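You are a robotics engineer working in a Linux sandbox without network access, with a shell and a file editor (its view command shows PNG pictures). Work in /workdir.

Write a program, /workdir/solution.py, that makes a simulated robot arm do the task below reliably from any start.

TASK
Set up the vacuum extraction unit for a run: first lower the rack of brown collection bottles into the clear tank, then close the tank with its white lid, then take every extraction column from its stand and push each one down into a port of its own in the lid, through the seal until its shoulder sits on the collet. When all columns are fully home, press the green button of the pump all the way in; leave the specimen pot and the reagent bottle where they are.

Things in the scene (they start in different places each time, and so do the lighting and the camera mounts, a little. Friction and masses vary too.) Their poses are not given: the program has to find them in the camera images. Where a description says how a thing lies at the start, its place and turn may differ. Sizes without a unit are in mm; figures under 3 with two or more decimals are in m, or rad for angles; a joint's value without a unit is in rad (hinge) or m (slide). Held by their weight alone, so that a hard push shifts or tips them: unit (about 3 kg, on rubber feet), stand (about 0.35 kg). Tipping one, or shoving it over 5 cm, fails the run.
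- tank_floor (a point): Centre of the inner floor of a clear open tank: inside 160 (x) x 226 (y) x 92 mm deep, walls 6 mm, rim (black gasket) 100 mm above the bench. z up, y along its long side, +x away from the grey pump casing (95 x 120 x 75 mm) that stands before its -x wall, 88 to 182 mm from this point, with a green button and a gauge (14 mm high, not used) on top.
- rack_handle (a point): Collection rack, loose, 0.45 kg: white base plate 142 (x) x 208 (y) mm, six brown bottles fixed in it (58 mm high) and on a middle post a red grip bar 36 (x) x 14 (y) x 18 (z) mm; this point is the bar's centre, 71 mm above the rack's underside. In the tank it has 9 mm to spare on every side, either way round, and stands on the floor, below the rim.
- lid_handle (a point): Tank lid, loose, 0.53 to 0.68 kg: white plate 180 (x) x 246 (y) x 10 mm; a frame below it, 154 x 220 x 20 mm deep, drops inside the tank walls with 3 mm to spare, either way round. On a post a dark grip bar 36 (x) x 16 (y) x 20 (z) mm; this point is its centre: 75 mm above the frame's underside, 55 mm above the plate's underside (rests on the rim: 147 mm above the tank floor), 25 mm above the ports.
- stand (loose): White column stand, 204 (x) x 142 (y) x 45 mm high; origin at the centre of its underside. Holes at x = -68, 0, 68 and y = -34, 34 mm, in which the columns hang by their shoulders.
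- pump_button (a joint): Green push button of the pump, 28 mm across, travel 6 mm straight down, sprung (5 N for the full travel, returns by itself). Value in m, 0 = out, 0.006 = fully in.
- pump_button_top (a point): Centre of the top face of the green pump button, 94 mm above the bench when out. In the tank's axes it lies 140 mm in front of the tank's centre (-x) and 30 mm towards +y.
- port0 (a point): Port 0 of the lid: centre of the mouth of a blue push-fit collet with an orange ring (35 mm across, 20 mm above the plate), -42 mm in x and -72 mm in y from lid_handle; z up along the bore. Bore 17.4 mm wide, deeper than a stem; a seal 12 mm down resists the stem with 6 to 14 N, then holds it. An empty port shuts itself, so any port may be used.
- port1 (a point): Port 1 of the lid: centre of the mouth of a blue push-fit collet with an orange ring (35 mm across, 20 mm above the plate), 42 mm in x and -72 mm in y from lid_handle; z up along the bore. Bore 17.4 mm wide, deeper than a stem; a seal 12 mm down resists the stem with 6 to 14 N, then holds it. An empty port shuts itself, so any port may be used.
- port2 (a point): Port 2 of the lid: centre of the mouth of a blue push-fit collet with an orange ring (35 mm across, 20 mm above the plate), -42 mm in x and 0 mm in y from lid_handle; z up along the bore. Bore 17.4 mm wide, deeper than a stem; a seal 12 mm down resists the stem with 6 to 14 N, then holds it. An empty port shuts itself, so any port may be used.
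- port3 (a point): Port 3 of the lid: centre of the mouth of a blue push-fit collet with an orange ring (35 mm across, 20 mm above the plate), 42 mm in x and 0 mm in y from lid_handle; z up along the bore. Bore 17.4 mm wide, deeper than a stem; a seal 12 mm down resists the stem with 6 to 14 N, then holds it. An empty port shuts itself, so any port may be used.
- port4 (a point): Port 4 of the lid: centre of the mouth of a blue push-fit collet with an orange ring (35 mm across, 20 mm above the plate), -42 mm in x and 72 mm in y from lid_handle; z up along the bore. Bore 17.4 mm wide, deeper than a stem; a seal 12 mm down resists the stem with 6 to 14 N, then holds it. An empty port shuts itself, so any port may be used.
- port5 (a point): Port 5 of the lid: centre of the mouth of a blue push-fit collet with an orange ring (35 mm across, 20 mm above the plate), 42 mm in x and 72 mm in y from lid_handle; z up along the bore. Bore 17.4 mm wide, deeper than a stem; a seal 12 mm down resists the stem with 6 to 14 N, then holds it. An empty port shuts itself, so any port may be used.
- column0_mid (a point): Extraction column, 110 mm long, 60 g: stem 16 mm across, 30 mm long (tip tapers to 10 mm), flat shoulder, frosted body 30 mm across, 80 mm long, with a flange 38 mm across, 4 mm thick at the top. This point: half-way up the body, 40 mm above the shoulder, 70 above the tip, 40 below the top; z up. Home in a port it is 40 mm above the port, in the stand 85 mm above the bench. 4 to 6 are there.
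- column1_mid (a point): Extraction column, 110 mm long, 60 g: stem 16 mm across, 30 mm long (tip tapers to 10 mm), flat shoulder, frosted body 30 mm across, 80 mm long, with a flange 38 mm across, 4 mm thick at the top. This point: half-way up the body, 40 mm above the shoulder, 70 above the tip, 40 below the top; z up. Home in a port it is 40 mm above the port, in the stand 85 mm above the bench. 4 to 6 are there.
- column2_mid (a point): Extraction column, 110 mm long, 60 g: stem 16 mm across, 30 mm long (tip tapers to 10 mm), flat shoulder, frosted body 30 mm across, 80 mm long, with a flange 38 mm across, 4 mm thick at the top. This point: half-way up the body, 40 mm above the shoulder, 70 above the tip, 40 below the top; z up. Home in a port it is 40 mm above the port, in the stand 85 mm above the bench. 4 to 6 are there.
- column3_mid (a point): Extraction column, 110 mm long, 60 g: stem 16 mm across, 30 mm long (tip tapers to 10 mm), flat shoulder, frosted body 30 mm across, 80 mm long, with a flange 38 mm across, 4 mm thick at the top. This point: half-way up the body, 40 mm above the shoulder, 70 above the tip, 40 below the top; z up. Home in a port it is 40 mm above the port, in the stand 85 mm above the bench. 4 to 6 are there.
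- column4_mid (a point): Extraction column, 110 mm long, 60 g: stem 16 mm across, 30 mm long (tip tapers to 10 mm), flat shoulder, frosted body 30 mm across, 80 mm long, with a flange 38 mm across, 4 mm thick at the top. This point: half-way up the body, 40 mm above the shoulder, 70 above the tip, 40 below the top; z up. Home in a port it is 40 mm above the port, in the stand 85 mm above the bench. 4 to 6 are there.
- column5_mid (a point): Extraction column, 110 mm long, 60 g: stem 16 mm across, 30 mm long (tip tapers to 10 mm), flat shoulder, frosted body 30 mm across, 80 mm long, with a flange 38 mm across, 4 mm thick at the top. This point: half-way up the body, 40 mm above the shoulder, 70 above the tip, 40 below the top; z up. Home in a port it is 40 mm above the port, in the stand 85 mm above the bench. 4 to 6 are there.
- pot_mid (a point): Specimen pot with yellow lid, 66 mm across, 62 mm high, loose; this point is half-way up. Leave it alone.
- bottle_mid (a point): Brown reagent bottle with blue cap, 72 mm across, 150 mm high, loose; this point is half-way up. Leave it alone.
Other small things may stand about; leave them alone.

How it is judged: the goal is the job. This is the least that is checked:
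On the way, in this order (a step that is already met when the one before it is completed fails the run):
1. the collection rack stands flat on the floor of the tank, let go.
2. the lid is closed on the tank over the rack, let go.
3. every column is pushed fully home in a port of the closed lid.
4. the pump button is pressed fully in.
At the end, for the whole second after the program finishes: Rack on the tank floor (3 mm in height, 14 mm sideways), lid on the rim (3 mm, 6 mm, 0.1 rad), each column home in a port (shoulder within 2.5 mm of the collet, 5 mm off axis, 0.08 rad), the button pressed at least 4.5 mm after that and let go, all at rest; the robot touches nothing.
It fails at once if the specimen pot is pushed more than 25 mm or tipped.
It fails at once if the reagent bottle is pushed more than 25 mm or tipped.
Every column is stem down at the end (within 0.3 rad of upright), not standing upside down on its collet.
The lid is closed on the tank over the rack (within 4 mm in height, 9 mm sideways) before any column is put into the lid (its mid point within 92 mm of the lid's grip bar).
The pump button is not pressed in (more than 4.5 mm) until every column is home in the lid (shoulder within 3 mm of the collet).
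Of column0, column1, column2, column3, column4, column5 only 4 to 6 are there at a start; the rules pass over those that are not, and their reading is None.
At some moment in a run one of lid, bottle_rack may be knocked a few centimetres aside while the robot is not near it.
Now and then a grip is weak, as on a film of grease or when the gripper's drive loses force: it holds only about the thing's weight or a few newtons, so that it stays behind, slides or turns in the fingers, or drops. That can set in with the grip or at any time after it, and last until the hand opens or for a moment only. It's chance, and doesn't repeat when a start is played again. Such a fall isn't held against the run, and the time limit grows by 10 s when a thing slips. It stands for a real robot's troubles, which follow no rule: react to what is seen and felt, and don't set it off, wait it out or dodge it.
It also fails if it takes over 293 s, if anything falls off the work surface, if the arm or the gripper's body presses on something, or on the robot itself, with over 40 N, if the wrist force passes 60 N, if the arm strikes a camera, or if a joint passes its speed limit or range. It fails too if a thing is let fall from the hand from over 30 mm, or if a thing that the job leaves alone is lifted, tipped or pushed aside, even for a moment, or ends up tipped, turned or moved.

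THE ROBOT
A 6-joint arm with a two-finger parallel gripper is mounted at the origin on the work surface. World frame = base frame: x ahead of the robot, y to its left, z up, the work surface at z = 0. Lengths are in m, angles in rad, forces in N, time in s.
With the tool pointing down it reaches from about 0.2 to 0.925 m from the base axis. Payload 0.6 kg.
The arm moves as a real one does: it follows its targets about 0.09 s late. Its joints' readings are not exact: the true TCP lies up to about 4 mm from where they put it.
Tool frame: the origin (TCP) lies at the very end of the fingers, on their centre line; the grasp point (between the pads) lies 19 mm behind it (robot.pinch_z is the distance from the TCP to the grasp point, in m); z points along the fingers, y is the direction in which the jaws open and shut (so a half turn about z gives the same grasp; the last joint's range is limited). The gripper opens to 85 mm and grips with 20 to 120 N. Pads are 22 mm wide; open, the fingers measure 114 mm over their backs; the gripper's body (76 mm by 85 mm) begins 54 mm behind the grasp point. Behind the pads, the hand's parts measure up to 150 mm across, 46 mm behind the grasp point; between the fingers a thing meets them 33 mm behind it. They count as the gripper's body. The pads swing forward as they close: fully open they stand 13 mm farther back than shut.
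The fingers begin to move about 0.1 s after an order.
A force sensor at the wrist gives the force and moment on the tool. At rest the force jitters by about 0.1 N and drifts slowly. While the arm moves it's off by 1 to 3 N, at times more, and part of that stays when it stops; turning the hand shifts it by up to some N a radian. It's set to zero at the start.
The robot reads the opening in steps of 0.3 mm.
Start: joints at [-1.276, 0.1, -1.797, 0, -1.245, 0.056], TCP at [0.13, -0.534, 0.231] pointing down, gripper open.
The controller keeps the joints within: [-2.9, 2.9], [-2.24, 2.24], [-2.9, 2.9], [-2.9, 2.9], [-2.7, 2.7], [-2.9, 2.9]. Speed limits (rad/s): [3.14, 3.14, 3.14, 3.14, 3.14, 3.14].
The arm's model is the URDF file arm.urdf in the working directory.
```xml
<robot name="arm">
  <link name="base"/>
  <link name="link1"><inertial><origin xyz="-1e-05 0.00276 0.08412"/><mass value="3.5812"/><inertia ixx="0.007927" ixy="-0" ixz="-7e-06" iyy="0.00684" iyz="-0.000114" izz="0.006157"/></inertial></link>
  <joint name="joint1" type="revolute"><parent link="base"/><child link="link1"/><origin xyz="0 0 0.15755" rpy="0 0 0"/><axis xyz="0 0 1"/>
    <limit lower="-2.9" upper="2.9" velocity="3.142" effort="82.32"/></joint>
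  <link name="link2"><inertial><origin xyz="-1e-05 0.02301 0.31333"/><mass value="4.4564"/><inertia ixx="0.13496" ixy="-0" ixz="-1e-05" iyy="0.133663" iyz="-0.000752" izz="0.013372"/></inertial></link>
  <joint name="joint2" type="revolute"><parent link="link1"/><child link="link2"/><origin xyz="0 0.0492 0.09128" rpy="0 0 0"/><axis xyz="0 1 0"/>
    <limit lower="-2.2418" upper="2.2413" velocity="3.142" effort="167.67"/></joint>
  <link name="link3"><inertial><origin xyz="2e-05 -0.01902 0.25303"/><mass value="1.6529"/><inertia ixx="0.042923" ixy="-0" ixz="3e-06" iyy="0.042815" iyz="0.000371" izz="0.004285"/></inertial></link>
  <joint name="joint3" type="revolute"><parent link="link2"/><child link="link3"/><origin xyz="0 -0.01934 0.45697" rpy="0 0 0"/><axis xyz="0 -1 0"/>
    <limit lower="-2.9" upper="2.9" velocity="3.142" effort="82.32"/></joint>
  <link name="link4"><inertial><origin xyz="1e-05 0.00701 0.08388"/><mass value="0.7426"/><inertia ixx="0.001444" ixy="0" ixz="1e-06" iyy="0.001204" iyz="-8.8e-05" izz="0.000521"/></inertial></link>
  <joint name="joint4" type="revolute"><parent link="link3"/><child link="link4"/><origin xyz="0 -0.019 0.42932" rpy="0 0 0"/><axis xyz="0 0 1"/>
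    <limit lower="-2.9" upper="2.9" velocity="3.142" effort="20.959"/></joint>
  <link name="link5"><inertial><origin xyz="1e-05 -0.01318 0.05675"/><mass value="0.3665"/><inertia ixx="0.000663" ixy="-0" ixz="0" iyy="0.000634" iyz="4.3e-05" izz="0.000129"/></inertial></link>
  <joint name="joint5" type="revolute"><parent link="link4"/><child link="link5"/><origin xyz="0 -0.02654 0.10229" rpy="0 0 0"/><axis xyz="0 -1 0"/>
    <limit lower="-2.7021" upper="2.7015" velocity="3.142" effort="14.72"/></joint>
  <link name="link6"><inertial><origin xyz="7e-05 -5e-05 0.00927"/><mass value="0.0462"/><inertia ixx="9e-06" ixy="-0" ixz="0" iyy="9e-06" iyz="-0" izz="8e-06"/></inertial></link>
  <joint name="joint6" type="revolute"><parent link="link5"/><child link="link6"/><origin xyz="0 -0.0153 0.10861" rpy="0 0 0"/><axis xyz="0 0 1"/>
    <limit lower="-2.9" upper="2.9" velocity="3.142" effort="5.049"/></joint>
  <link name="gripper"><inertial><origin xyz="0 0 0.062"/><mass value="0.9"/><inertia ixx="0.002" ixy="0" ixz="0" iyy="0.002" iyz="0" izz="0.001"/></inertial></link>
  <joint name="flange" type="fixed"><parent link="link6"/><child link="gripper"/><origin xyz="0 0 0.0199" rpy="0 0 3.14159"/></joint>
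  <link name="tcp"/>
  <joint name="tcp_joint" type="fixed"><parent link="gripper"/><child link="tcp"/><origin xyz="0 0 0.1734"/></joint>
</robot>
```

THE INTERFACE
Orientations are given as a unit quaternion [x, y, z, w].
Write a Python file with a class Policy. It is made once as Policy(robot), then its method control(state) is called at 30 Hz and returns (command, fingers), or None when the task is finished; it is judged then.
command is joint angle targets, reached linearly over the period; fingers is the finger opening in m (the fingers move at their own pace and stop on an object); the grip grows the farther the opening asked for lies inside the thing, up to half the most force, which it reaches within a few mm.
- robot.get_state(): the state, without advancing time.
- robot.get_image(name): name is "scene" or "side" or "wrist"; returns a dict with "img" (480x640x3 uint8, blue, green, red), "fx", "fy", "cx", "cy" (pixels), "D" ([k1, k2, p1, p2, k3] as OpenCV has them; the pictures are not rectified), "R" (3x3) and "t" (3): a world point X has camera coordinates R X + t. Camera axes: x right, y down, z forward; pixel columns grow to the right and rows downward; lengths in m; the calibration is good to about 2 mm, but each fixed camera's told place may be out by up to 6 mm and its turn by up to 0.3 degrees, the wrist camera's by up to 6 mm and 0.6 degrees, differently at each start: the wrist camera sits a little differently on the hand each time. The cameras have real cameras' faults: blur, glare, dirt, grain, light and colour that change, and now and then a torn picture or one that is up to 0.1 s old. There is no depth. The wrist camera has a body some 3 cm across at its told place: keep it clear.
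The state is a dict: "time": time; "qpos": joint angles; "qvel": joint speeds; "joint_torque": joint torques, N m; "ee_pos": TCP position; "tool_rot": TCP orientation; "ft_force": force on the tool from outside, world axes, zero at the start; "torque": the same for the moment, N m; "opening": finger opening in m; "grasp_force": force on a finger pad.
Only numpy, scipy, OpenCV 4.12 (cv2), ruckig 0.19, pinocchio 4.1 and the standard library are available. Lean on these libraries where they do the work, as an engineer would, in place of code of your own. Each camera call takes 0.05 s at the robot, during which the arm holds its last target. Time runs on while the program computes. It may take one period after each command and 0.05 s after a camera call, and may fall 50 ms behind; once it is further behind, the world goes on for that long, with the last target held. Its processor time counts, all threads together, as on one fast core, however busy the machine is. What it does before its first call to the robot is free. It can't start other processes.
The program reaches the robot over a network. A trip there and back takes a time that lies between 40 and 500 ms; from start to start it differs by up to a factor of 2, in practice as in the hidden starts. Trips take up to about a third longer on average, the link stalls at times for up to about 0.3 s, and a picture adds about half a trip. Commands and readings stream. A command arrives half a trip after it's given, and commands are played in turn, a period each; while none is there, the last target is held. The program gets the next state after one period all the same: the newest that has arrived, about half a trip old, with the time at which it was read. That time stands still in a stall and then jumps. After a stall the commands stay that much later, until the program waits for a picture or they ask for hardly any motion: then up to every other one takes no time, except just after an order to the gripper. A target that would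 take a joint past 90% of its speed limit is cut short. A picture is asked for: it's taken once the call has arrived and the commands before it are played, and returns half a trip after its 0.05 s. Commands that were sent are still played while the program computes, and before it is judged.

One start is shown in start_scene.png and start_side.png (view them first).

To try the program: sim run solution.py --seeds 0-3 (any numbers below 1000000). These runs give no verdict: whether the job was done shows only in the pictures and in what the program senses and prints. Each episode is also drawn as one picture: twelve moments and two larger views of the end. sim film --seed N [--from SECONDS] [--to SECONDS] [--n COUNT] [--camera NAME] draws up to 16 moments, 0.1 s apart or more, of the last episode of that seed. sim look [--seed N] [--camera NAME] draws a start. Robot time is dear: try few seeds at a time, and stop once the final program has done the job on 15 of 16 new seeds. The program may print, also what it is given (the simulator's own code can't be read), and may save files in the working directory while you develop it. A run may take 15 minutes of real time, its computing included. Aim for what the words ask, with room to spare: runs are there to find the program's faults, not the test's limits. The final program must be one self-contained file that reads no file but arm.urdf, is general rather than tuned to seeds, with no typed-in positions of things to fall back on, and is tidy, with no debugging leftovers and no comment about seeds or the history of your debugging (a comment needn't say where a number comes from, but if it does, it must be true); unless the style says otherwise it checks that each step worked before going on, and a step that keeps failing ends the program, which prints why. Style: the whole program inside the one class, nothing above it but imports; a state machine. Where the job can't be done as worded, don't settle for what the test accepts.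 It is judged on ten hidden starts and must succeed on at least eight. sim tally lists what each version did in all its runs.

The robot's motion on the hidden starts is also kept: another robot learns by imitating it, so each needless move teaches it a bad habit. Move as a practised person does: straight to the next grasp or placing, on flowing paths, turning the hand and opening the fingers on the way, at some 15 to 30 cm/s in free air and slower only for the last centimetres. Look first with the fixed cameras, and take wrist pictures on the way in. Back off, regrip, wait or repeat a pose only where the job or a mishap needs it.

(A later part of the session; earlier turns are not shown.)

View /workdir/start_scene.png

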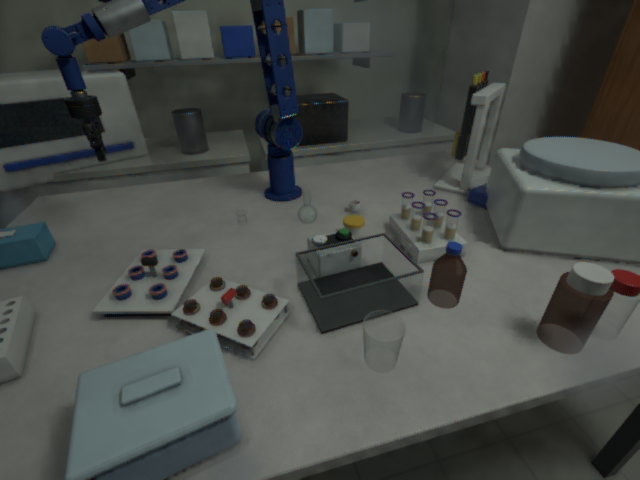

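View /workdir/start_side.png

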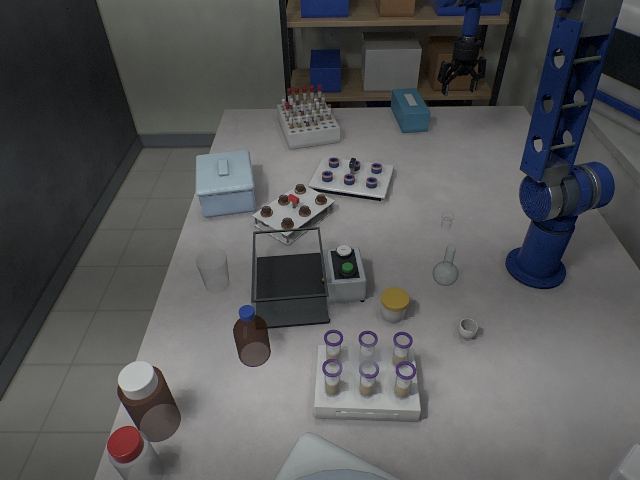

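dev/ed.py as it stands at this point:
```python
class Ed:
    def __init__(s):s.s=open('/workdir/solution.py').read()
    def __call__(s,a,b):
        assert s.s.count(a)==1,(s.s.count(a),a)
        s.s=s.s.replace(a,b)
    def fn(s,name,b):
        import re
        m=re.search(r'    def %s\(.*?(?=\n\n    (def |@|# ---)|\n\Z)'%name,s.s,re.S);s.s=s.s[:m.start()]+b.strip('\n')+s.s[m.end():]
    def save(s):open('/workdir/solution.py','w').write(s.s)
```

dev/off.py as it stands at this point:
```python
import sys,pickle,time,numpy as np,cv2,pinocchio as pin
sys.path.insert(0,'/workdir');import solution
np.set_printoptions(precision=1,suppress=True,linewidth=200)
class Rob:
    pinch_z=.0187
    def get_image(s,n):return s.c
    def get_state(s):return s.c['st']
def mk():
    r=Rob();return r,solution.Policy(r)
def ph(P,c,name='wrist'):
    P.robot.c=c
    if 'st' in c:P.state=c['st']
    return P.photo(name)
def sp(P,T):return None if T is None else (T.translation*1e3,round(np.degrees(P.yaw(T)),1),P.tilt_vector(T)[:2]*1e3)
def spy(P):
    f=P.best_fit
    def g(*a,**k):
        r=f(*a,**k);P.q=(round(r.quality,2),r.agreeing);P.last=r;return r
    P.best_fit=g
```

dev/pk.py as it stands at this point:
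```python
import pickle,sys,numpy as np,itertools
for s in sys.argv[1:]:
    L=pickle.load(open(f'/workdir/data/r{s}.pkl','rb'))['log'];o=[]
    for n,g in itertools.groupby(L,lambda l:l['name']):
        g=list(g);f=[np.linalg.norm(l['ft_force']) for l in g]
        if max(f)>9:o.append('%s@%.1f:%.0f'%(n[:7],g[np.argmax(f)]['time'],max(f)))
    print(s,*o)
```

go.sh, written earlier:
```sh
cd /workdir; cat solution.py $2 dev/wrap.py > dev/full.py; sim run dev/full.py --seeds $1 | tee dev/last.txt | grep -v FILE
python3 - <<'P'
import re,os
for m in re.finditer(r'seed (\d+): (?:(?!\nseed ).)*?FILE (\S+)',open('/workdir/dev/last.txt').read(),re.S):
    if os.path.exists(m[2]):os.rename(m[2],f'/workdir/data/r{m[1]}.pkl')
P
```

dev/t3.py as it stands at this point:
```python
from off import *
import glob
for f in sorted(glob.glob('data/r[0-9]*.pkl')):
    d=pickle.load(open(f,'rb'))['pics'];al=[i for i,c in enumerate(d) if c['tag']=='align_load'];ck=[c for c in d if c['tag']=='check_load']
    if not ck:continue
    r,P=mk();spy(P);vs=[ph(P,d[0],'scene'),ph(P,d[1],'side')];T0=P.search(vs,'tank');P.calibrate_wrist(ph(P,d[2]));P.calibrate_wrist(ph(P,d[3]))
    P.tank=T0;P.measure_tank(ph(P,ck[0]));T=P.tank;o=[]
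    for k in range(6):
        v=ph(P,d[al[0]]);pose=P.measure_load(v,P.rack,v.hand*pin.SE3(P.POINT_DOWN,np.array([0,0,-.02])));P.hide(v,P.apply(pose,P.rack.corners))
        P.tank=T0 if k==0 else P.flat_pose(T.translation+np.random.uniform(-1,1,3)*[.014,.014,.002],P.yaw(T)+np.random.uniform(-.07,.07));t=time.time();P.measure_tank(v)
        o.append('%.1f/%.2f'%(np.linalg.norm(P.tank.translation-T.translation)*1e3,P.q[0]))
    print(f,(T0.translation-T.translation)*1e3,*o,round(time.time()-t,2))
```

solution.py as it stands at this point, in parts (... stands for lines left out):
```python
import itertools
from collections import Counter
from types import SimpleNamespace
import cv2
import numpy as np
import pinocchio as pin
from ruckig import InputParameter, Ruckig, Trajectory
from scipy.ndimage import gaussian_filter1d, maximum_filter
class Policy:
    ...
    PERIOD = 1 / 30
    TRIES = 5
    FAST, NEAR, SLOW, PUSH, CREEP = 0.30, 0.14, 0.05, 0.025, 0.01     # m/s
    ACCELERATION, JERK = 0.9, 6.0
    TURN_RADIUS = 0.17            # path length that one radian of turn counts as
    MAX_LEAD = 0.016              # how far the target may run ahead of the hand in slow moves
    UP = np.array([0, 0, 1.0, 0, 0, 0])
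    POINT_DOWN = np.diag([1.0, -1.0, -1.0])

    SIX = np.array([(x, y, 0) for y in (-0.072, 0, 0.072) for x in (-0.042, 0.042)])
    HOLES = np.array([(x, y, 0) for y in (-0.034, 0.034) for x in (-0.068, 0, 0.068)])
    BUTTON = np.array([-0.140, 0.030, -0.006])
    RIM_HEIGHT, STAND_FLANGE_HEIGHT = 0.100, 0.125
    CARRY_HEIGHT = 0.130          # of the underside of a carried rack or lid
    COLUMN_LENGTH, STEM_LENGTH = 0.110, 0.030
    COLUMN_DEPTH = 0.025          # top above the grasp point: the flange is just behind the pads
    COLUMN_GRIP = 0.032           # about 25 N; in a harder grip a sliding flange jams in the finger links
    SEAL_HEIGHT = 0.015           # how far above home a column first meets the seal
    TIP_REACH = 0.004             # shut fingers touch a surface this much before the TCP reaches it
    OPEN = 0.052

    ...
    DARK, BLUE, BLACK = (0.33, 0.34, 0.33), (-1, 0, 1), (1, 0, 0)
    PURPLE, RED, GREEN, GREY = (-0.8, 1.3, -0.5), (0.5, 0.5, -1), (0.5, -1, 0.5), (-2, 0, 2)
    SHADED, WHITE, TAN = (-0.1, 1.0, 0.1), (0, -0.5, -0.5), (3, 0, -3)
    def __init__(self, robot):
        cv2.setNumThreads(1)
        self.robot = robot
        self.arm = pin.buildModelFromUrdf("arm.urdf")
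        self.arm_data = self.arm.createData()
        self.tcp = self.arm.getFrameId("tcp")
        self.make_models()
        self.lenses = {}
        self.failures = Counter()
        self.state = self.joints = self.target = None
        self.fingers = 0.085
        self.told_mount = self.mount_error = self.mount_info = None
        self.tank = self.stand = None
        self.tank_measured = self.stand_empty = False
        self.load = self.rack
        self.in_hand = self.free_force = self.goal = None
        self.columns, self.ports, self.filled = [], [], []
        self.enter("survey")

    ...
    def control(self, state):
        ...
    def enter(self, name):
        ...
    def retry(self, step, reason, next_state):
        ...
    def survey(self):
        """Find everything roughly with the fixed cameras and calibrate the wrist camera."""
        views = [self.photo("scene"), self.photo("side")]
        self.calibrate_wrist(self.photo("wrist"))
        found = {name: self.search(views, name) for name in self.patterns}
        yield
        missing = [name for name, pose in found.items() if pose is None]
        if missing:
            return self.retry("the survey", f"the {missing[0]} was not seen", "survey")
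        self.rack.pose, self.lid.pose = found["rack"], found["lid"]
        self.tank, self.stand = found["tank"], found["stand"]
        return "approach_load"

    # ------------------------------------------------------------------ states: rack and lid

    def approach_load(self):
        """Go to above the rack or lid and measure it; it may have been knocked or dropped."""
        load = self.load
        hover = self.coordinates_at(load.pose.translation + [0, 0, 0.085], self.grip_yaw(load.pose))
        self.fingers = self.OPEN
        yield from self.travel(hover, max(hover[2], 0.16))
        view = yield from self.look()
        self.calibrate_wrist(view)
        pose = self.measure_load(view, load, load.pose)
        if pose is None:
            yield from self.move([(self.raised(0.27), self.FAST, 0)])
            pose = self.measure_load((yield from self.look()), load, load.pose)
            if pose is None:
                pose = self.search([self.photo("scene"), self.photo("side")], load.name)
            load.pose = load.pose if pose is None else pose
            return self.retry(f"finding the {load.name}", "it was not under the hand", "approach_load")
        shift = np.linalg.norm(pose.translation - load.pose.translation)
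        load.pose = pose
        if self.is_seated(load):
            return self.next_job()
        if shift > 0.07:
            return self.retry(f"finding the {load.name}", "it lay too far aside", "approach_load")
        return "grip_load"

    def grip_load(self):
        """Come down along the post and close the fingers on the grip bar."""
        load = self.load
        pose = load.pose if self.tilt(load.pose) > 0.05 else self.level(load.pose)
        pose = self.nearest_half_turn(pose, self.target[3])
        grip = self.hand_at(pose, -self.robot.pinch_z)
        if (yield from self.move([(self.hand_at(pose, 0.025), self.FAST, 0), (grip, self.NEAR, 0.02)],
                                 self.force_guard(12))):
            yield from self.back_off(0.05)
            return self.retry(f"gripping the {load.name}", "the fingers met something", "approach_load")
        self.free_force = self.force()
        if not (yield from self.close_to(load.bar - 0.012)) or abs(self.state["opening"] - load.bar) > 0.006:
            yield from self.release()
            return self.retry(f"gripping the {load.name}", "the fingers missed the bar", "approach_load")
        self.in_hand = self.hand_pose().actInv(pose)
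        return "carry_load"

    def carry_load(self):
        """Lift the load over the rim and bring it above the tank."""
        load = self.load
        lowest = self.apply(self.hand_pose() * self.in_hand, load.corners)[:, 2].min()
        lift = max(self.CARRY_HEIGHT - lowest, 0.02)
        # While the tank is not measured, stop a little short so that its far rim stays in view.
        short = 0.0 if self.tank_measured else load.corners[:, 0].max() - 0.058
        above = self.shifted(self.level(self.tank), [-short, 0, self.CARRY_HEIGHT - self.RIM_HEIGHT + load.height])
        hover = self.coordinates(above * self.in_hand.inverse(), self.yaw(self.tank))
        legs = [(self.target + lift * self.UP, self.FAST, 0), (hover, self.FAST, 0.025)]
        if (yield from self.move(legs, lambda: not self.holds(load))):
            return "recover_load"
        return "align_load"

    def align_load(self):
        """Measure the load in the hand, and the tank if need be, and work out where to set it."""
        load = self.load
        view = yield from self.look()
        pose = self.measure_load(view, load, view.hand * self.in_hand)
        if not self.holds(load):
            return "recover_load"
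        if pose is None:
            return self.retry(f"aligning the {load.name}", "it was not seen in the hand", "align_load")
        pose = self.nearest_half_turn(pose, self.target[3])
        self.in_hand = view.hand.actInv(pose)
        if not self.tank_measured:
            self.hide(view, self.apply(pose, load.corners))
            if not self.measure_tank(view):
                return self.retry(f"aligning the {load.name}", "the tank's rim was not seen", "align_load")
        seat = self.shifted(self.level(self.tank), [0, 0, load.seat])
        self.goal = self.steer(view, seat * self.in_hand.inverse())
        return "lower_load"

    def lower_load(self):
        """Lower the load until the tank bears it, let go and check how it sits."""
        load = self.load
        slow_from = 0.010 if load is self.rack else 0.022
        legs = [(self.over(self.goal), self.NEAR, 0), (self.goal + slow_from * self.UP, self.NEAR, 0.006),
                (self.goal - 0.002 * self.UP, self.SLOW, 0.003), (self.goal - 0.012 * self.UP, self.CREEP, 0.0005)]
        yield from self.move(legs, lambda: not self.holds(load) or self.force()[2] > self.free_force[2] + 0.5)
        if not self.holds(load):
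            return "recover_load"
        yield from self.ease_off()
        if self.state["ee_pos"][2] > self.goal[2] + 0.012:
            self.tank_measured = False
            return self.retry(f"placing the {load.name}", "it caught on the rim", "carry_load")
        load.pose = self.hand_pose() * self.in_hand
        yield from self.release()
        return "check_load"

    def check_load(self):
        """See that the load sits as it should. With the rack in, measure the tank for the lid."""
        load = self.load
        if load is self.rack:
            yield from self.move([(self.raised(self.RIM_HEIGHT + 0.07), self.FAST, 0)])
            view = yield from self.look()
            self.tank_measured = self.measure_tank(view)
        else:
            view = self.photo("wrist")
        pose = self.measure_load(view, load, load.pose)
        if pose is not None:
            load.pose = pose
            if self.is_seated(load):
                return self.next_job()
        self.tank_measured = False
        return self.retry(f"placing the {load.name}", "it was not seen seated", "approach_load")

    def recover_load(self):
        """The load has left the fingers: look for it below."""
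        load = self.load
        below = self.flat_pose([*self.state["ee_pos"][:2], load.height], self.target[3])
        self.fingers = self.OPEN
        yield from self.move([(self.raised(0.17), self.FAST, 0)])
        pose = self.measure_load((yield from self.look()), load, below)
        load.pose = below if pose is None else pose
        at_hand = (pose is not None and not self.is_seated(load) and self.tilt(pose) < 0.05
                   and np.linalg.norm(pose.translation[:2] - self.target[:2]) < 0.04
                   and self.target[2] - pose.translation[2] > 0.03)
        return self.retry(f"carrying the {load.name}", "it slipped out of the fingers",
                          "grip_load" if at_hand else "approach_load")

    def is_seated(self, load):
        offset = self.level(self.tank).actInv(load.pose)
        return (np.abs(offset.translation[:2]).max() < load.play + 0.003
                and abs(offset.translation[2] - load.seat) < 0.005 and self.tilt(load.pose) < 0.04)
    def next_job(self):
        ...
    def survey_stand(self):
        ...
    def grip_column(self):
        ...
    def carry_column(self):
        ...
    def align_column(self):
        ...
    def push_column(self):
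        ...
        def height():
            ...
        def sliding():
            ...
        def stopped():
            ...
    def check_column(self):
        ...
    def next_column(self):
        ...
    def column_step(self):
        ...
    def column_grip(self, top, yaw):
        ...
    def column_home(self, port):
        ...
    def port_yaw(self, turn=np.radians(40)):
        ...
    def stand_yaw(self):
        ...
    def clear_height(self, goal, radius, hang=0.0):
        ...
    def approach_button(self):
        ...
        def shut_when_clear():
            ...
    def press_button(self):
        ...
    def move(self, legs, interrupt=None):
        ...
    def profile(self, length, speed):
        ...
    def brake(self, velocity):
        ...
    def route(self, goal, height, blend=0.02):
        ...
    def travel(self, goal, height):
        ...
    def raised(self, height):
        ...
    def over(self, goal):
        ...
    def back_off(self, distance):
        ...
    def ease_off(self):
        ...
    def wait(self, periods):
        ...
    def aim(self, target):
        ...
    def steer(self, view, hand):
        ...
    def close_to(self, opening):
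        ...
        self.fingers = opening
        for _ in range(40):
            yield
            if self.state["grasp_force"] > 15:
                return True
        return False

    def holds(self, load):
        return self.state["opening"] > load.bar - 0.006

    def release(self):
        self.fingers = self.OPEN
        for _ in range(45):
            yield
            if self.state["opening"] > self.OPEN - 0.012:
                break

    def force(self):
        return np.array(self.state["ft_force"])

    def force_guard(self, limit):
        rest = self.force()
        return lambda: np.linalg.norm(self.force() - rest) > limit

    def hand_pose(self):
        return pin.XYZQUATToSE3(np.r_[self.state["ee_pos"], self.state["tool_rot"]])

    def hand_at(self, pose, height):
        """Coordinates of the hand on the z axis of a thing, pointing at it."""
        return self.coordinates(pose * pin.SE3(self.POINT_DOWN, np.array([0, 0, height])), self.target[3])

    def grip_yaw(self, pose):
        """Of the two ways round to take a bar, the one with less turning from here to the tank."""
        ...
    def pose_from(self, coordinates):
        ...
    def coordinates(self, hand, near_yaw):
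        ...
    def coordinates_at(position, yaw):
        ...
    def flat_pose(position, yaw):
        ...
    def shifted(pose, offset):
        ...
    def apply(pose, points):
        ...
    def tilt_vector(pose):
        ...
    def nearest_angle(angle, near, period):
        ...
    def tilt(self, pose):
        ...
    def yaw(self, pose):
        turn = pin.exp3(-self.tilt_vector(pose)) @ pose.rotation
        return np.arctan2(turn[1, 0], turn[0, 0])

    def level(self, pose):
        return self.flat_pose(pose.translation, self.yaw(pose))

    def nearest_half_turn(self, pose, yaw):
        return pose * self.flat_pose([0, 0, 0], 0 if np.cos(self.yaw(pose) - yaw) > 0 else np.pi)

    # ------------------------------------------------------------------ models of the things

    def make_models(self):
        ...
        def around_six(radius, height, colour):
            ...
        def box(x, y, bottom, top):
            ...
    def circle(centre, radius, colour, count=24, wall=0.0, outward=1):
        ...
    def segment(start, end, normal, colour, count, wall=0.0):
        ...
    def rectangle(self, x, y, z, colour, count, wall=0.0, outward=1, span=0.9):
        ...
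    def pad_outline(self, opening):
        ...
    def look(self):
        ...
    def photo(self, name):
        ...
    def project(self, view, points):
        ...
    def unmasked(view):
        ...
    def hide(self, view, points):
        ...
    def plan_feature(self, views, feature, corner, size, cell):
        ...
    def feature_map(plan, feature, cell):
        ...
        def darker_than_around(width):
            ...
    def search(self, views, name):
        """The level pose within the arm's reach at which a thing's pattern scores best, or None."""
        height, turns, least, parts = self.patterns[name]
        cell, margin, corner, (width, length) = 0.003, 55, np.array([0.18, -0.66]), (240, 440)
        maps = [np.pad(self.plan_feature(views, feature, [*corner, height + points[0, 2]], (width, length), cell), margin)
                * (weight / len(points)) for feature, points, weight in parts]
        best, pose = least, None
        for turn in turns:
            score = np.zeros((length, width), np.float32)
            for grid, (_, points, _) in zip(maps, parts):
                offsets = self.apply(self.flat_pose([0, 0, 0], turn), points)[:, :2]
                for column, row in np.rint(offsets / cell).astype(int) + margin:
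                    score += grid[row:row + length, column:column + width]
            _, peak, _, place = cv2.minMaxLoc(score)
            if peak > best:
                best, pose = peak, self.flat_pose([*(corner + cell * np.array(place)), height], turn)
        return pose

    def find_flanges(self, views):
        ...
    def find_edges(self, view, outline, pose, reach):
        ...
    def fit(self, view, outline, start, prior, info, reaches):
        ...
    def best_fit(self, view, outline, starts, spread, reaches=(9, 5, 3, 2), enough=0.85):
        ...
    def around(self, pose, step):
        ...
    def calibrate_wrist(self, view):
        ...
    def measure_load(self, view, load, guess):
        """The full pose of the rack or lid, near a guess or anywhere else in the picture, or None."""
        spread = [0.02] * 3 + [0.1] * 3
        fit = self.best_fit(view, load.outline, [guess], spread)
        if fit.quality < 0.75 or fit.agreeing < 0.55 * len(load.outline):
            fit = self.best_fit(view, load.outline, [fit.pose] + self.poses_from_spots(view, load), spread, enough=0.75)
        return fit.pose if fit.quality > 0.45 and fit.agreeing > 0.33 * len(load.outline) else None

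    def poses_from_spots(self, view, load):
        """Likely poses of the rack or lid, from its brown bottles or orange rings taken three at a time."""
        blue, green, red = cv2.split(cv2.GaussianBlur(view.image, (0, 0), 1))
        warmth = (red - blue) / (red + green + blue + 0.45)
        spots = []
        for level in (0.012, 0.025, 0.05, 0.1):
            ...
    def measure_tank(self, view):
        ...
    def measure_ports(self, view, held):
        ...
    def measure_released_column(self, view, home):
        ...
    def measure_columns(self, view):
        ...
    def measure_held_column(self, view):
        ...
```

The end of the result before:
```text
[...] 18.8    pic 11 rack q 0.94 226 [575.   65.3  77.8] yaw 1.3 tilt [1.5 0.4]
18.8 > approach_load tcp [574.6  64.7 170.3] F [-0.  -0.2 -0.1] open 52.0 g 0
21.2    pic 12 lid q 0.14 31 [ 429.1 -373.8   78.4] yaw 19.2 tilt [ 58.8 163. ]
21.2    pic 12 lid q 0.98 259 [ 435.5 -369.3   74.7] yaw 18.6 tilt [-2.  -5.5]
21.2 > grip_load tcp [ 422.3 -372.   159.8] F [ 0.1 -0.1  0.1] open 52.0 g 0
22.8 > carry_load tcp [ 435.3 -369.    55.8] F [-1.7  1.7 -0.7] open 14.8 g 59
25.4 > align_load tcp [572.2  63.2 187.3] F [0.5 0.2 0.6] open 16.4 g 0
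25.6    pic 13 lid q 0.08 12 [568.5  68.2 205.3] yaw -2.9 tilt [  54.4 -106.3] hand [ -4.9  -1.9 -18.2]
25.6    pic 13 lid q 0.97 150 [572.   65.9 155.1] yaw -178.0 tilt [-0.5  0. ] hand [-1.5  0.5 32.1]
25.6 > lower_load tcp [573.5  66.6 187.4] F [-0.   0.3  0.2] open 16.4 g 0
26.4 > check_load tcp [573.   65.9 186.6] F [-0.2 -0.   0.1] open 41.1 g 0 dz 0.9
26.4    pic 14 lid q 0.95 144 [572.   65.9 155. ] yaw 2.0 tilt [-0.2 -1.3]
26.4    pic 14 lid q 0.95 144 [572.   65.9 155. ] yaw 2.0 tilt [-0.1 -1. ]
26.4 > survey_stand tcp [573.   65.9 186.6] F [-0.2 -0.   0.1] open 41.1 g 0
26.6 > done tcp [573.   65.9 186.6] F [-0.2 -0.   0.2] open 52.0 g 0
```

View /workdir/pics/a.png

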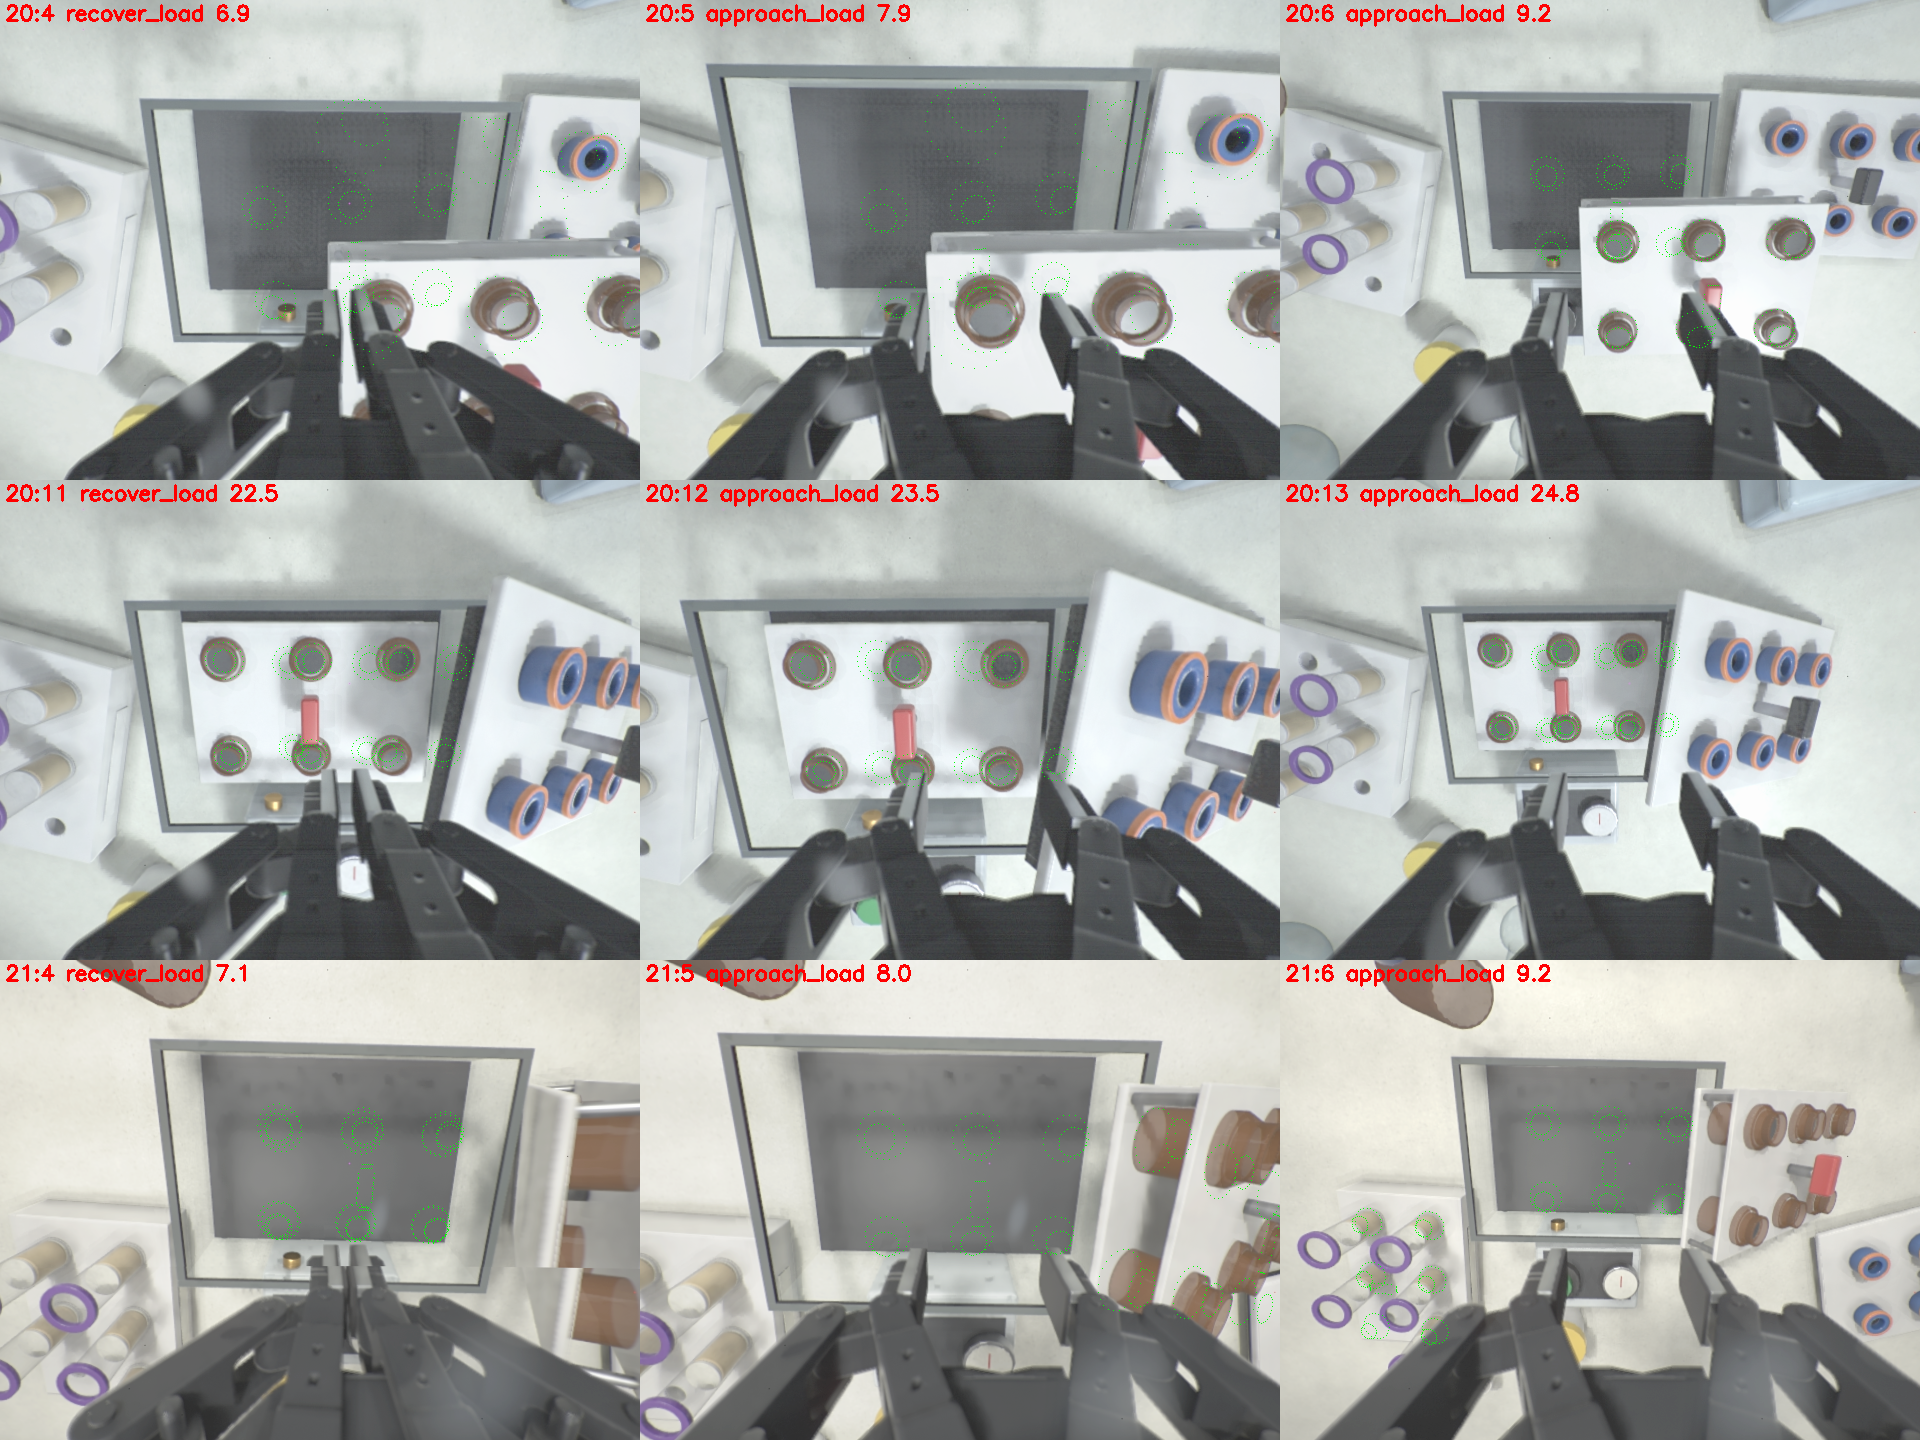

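```bash
cd /workdir; cp data/r20.pkl data/d20.pkl; cp data/r21.pkl data/d21.pkl; cat > dev/e6.py <<'E'
from ed import Ed
r=Ed()
r.fn('approach_load','''
    def approach_load(self):
        """Go to above the rack or lid and measure it; it may have been knocked aside."""
        load = self.load
        yaw = self.grip_yaw(load.pose)
        hover = self.hand_at(self.nearest_half_turn(self.trued(load.pose), yaw), 0.085, yaw)
        self.fingers = self.OPEN
        yield from self.travel(hover, max(hover[2], 0.16))
        view = yield from self.look()
        self.calibrate_wrist(view)
        pose = self.measure_load(view, load, load.pose)
        if pose is None:
            return self.retry(f"finding the {load.name}", "it was not under the hand", "seek_load")
        return self.load_found(pose)

    def seek_load(self):
        """Look for the rack or lid from high up, where it may lie tilted or on top of something."""
        load = self.load
        self.fingers = self.OPEN
        yield from self.travel(self.coordinates_at([*load.pose.translation[:2], self.SEEK_HEIGHT], self.target[3]),
                               self.SEEK_HEIGHT)
        view = yield from self.look()
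        pose = self.measure_load(view, load, load.pose)
        if pose is not None:
            return self.load_found(pose)
        guess = self.place_of_spots(view, load)
        if guess is None or np.linalg.norm(guess.translation[:2] - self.target[:2]) < 0.02:
            guess = self.search([self.photo("scene"), self.photo("side")], load.name)
        load.pose = load.pose if guess is None else guess
        return self.retry(f"finding the {load.name}", "its pose could not be made out", "seek_load")

    def load_found(self, pose):
        load = self.load
        load.pose = pose
        if self.is_seated(load):
            return self.next_job()
        offset = self.target[:3] - pose.translation
        if np.linalg.norm(offset[:2]) > 0.8 * offset[2]:
            return self.retry(f"finding the {load.name}", "it lay too far aside", "approach_load")
        return "grip_load"
''')
r('''        pose = load.pose if self.tilt(load.pose) > 0.05 else self.level(load.pose)
        pose = self.nearest_half_turn(pose, self.target[3])
        grip = self.hand_at(pose, -self.robot.pinch_z)
        if (yield from self.move([(self.hand_at(pose, 0.025), self.FAST, 0), (grip, self.NEAR, 0.02)],
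                                 self.force_guard(12))):
''','''        yaw = self.grip_yaw(load.pose)
        pose = self.nearest_half_turn(self.trued(load.pose), yaw)
        legs = [(self.hand_at(pose, 0.025, yaw), self.FAST, 0),
                (self.hand_at(pose, -self.robot.pinch_z, yaw), self.NEAR, 0.02)]
        if (yield from self.move(legs, self.force_guard(12))):
''')
r('yaw = self.grip_yaw(load.pose)\n        pose = self.nearest','yaw = self.nearest_angle(self.yaw(load.pose), self.target[3], np.pi)\n        pose = self.nearest')
r('def hand_at(self, pose, height):','def hand_at(self, pose, height, near_yaw):')
r('np.array([0, 0, height])), self.target[3])','np.array([0, 0, height])), near_yaw)')
r('''    def nearest_half_turn(''','''    def trued(self, pose):
        """A tilt this small is the camera's error."""
        return pose if self.tilt(pose) > 0.05 else self.level(pose)

    def nearest_half_turn(''')
r('''    COLUMN_LENGTH, STEM''','''    SEEK_HEIGHT = 0.280           # of the hand when it looks for a thing that has gone astray
    COLUMN_LENGTH, STEM''')
r.fn('recover_load','''
    def recover_load(self):
        """The load has left the fingers: look for it below where it was last felt."""
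        load = self.load
        self.fingers = self.OPEN
        yield
        stayed = np.linalg.norm(self.last_held[:2] - load.pose.translation[:2]) < 0.01
        if not stayed:
            load.pose = self.flat_pose([*self.last_held[:2], load.height], self.target[3])
            self.tank_measured = False
        return self.retry(f"carrying the {load.name}", "it slipped out of the fingers",
                          "approach_load" if stayed else "seek_load")
''')
r.fn('holds','''
    def holds(self, load):
        """Whether the bar is still between the pads; notes where that was last so."""
        held = self.state["opening"] > load.bar - 0.006 and self.state["grasp_force"] > 0.5
        if held:
            self.last_held = np.array(self.state["ee_pos"])
        return held
''')
r('self.in_hand = self.free_force = self.goal = None','self.in_hand = self.last_held = self.free_force = self.goal = None')
r('''        self.in_hand = self.hand_pose().actInv(pose)
''','''        self.in_hand, self.last_held = self.hand_pose().actInv(pose), pose.translation.copy()
''')
r('''        self.tank_measured = False
        return self.retry(f"placing the {load.name}", "it was not seen seated", "approach_load")''','''        self.tank_measured = False
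        return self.retry(f"placing the {load.name}", "it was not seen seated", "approach_load")''')
r('''        found = {name: self.search(views, name) for name in self.patterns}
        yield
        missing = [name for name, pose in found.items() if pose is None]
        if missing:
            return self.retry("the survey", f"the {missing[0]} was not seen", "survey")
        self.rack.pose, self.lid.pose = found["rack"], found["lid"]
        self.tank, self.stand = found["tank"], found["stand"]
''','''        self.stand = self.search(views, "stand")
        self.tank, self.rack.pose, self.lid.pose = (self.search(views, name) for name in ("tank", "rack", "lid"))
        yield
        if any(pose is None for pose in (self.stand, self.tank, self.rack.pose, self.lid.pose)):
            return self.retry("the survey", "not everything was seen", "survey")
''')
r('''        best, pose = least, None
''','''        free = np.ones((length, width), np.uint8)
        if name == "lid" and self.stand is not None:      # purple flanges can pass for blue collets
            cv2.circle(free, np.int32((self.stand.translation[:2] - corner) / cell).tolist(), int(0.2 / cell), 0, -1)
        best, pose = least, None
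''')
r('cv2.minMaxLoc(score)','cv2.minMaxLoc(score, free)')
r('''            fit = self.best_fit(view, load.outline, [fit.pose] + self.poses_from_spots(view, load), spread, enough=0.75)
''','''            starts = [fit.pose] + self.poses_from_spots(view, load)
            fit = self.best_fit(view, load.outline, starts, spread, (10, 7, 5, 3, 2), enough=0.75)
''')
r.fn('poses_from_spots','''
    def find_spots(self, view, load):
        """The rack's brown bottles or the lid's orange rings in a wrist picture: rows of x, y, radius."""
        blue, green, red = cv2.split(cv2.GaussianBlur(view.image, (0, 0), 1))
        warmth = (red - blue) / (red + green + blue + 0.45)
        spots = []
        for level in (0.1, 0.05, 0.025, 0.012):
            for contour in cv2.findContours(np.uint8(warmth > level), cv2.RETR_EXTERNAL, cv2.CHAIN_APPROX_SIMPLE)[0]:
                (x, y), radius = cv2.minEnclosingCircle(contour)
                if not 9 < radius < 65 or cv2.contourArea(cv2.convexHull(contour)) < 1.4 * radius ** 2:
                    continue
                middle = tuple(slice(max(int(at - 0.7 * radius), 0), int(at + 0.7 * radius)) for at in (y, x))
                blue_inside = np.percentile(warmth[middle], 20) < -0.05
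                wanted = blue_inside if load is self.lid else not blue_inside and np.median(red[middle]) < 0.8
                if wanted and all(np.hypot(x - u, y - v) > size for u, v, size in spots):
                    spots.append((x, y, radius))
        return np.array(sorted(spots, key=lambda spot: np.hypot(spot[0] - 320, spot[1] - 220))[:9]).reshape(-1, 3)

    def place_of_spots(self, view, load):
        """A rough place for the rack or lid from those of its spots that are in view, or None."""
        spots = self.find_spots(view, load)
        if len(spots) < 2:
            return None
        eye = view.camera.inverse()
        ray = eye.rotation @ np.linalg.solve(view.matrix, [*np.median(spots[:, :2], axis=0), 1])
        return self.flat_pose(eye.translation + ray * (load.height - eye.translation[2]) / ray[2], self.target[3])

    def poses_from_spots(self, view, load):
        """Likely poses of the rack or lid, from its spots taken three at a time."""
        spots, ranked = self.find_spots(view, load), []
        for three, corner in itertools.product(itertools.permutations(spots, 3), ([0, 1, 2], [1, 0, 3])):
            pixels = np.array(three)[:, :2].copy()
            _, turns, places = cv2.solveP3P(load.spots[corner], pixels, view.matrix, None, cv2.SOLVEPNP_AP3P)
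            for turn, place in zip(turns, places):
                pose = view.camera.actInv(pin.SE3(pin.exp3(turn.ravel()), place.ravel()))
                if pose.rotation[2, 2] > 0.6 and 0.03 < pose.translation[2] < 0.26:
                    expected = self.project(view, self.apply(pose, load.spots))
                    misses = np.linalg.norm(expected[:, None] - spots[:, :2], axis=2).min(1)
                    ranked.append((np.minimum(misses, 25).sum() + 10 * (1 - pose.rotation[2, 2]), pose))
        return [pose for _, pose in sorted(ranked, key=lambda entry: entry[0])[:12]]
''')
r.save()
E
python3 dev/e6.py; cat > dev/t5.py <<'E'
from off import *
import glob
def run(f,sel,verbose):
    d=pickle.load(open(f,'rb'))['pics'];r,P=mk();spy(P)
    for i in(2,3):P.calibrate_wrist(ph(P,d[i]))
    o=[]
    for i,k in sel(d):
        v=ph(P,d[i]);P.target=d[i]['cmd'];L=getattr(P,k);t=time.time();T=P.measure_load(v,L,P.flat_pose([0.2,.5,.07],0));t=time.time()-t
        if verbose:print(f,i,k,sp(P,T),P.q,len(P.find_spots(v,L)),sp(P,P.place_of_spots(v,L)),round(t,2))
        else:o.append('%s:%d:%.2f'%(k,len(P.find_spots(v,L)),P.q[0]))
    if o:print(f,*o)
run('data/d20.pkl',lambda d:[(4,'rack'),(5,'rack'),(6,'rack'),(11,'lid'),(12,'lid'),(13,'lid'),(13,'rack'),(17,'lid')],1)
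run('data/d21.pkl',lambda d:[(6,'rack'),(9,'rack'),(6,'lid')],1)
for f in sorted(glob.glob('data/r[0-9]*.pkl')):
    run(f,lambda d:[(i,k) for t in('approach_load','align_load','check_load') for i,k in zip([[i for i,c in enumerate(d) if c['tag']==t][j] for j in(0,-1)],('rack','lid'))] if len(d)>11 else [],0)
E
python3 dev/t5.py | sed 's/array//g;s/np.float64//g'
```

```text
data/d20.pkl 4 rack None ((0.17), 25) 8 (([531.1, -87.5,  71. ]), (-2.1), ([0., 0.])) 0.14
data/d20.pkl 5 rack None ((0.1), 14) 5 (([530. , -86.6,  71. ]), (-2.1), ([0., 0.])) 0.04
data/d20.pkl 6 rack (([ 528.5, -151.2,  169.3]), (178.6), ([-4.5, -6.6])) ((0.77), 120) 9 (([549.7, -83.6,  71. ]), (-2.1), ([0., 0.])) 0.1
data/d20.pkl 11 lid (([ 586.4, -269.4,  124.3]), (168.9), ([559.4, -24.6])) ((0.77), 138) 4 (([ 578.5, -260.8,   75. ]), (-2.9), ([0., 0.])) 0.03
data/d20.pkl 12 lid (([ 586.6, -270.2,  123.7]), (168.8), ([554.2, -27.4])) ((0.78), 124) 4 (([ 577.7, -258.8,   75. ]), (-2.9), ([0., 0.])) 0.03
data/d20.pkl 13 lid (([ 586.6, -268.5,  125.1]), (168.8), ([559.3, -26.4])) ((0.98), 260) 6 (([ 578.4, -269.4,   75. ]), (-2.9), ([0., 0.])) 0.05
data/d20.pkl 13 rack (([607.4, -49.4,  78.8]), (-2.9), ([7.5, 1. ])) ((0.93), 290) 9 (([577.5,  28. ,  71. ]), (-2.9), ([0., 0.])) 0.1
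data/d20.pkl 17 lid None (0.0, 0) 0 None 0.02
data/d21.pkl 6 rack None ((0.24), 75) 9 (([539.5, -80.7,  71. ]), (2.3), ([0., 0.])) 0.17
data/d21.pkl 9 rack (([ 574., -148.,  117.]), (1.3), ([624.2,   5.3])) ((0.65), 142) 6 (([ 575.8, -129.8,   71. ]), (6.0), ([0., 0.])) 0.1
data/d21.pkl 6 lid None (0.0, 0) 2 (([ 424.9, -272.2,   75. ]), (2.3), ([0., 0.])) 0.02
data/r0.pkl rack:8:0.86 lid:6:0.97 rack:7:0.31 lid:4:1.00 rack:9:0.91 lid:4:0.61
data/r1.pkl rack:5:0.87 lid:6:0.98 rack:9:0.35 lid:3:0.00 rack:9:0.88 lid:4:0.70
data/r11.pkl rack:6:0.87 lid:6:0.96 rack:5:0.61 lid:4:0.99 rack:7:0.87 lid:4:0.90
data/r12.pkl rack:6:0.87 lid:6:0.97 rack:6:0.71 lid:4:0.63 rack:7:0.89 lid:4:0.66
data/r13.pkl rack:5:0.85 lid:6:0.98 rack:7:0.71 lid:4:0.88 rack:7:0.87 lid:4:0.59
data/r14.pkl rack:5:0.87 lid:6:0.96 rack:8:0.73 lid:4:0.99 rack:8:0.89 lid:4:0.58
data/r15.pkl rack:8:0.89 lid:6:0.98 rack:9:0.32 lid:3:0.00 rack:9:0.92 lid:4:0.81
data/r16.pkl rack:6:0.86 lid:6:0.98 rack:8:0.62 lid:4:0.99 rack:7:0.89 lid:4:0.61
data/r17.pkl rack:5:0.89 lid:6:0.97 rack:8:0.68 lid:4:0.47 rack:8:0.91 lid:4:0.92
data/r18.pkl rack:3:0.00 lid:6:0.98 rack:5:0.19 lid:4:1.00 rack:8:0.83 lid:4:0.62
data/r19.pkl rack:5:0.90 lid:6:0.98 rack:9:0.48 lid:4:0.99 rack:7:0.88 lid:4:0.64
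data/r2.pkl rack:5:0.84 lid:6:0.98 rack:8:0.28 lid:4:0.97 rack:9:0.88 lid:4:0.59
data/r20.pkl rack:5:0.88 lid:1:0.00 rack:6:0.28 lid:2:0.00 rack:8:0.89 lid:2:0.00
data/r21.pkl rack:5:0.89 lid:6:0.98 rack:6:0.32 lid:5:0.97 rack:9:0.95 lid:6:0.95
data/r5.pkl rack:5:0.90 lid:6:0.98 rack:8:0.16 lid:3:0.00 rack:9:0.95 lid:4:0.60
data/r6.pkl rack:6:0.84 lid:6:0.97 rack:8:0.56 lid:4:0.98 rack:7:0.87 lid:4:0.93
data/r7.pkl rack:5:0.88 lid:6:0.93 rack:7:0.35 lid:4:0.46 rack:9:0.93 lid:4:0.61
data/r8.pkl rack:5:0.87 lid:6:0.97 rack:4:0.00 lid:4:0.54 rack:9:0.89 lid:4:0.60
```

```bash
cd /workdir; cat > dev/e7.py <<'E'
from ed import Ed
r=Ed()
r.fn('measure_load','''
    def measure_load(self, view, load, guess):
        """The full pose of the rack or lid, near a guess or anywhere else in the picture, or None."""
        spread, reaches = [0.02] * 3 + [0.1] * 3, (10, 7, 5, 3, 2)
        fit = self.best_fit(view, load.outline, [guess], spread, reaches)
        if fit.quality < 0.68 or fit.agreeing < 0.3 * len(load.outline):
            slid = [guess * pin.SE3(pin.rpy.rpyToMatrix(0, pitch, 0), np.array([0, 0, -drop]))
                    for drop, pitch in itertools.product((0, 0.01, 0.02), (0, -0.15, 0.15))]
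            starts = [fit.pose] + self.poses_from_spots(view, load) + self.around(guess, 0.009)[1:] + slid[1:]
            fit = self.best_fit(view, load.outline, starts, spread, reaches, enough=0.75)
        return fit.pose if fit.quality > 0.45 and fit.agreeing > 0.25 * len(load.outline) else None
''')
r('''                middle = tuple(''','''                if view.hidden[int(y), int(x)]:
                    continue
                middle = tuple(''')
r.save()
E
python3 dev/e7.py; bash dev/go.sh 22-25 dev/x2.py;  python3 dev/pk.py 22 23 24 25
```

```text
seed 22: ran (31.62 s, 0.4 s of it while the program computed)
  peaks (forces smoothed over 0.04 s; joint_speed as a share of its limit): {'wrist_N': 12.87, 'joint_speed': 0.35}
  printed:
    drop at {'rack': 0.19861672820062018, 'lid': 0.04767508101453528}
    6.5 Trying carrying the rack again: it slipped out of the fingers.
    22.8 Trying carrying the lid again: it slipped out of the fingers.
    both placed
seed 23: ran (29.87 s, 0.35 s of it while the program computed)
  peaks (forces smoothed over 0.04 s; joint_speed as a share of its limit): {'wrist_N': 15.37, 'joint_speed': 0.46}
  printed:
    drop at {'rack': 0.1199383381534468, 'lid': 0.13745314134901787}
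    6.3 Trying carrying the rack again: it slipped out of the fingers.
    20.5 Trying carrying the lid again: it slipped out of the fingers.
    both placed
seed 24: ran (32.17 s, 0.72 s of it while the program computed)
  peaks (forces smoothed over 0.04 s; joint_speed as a share of its limit): {'wrist_N': 14.97, 'joint_speed': 0.37}
  printed:
    drop at {'rack': 0.18302969891700316, 'lid': 0.07078767117283684}
    6.4 Trying carrying the rack again: it slipped out of the fingers.
    18.0 Trying finding the lid again: it was not under the hand.
    23.8 Trying carrying the lid again: it slipped out of the fingers.
    both placed
seed 25: ran (29.56 s, 0.36 s of it while the program computed)
  peaks (forces smoothed over 0.04 s; joint_speed as a share of its limit): {'wrist_N': 9.7, 'joint_speed': 0.36}
  printed:
    drop at {'rack': 0.206076463218224, 'lid': 0.12502895394194527}
    6.7 Trying carrying the rack again: it slipped out of the fingers.
    21.3 Trying carrying the lid again: it slipped out of the fingers.
    both placed
seed 22 drawn, picture: /workdir/pics/film_50_22.png
seed 23 drawn, picture: /workdir/pics/film_50_23.png
seed 24 drawn, picture: /workdir/pics/film_50_24.png
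seed 25 drawn, picture: /workdir/pics/film_50_25.png
4 run
22 carry_l@21.1:10 lower_l@29.3:13
23 lower_l@13.3:16 seek_lo@20.5:16 lower_l@27.8:13
24 lower_l@14.4:11 lower_l@30.2:15
25 carry_l@19.4:11 lower_l@27.4:13
```

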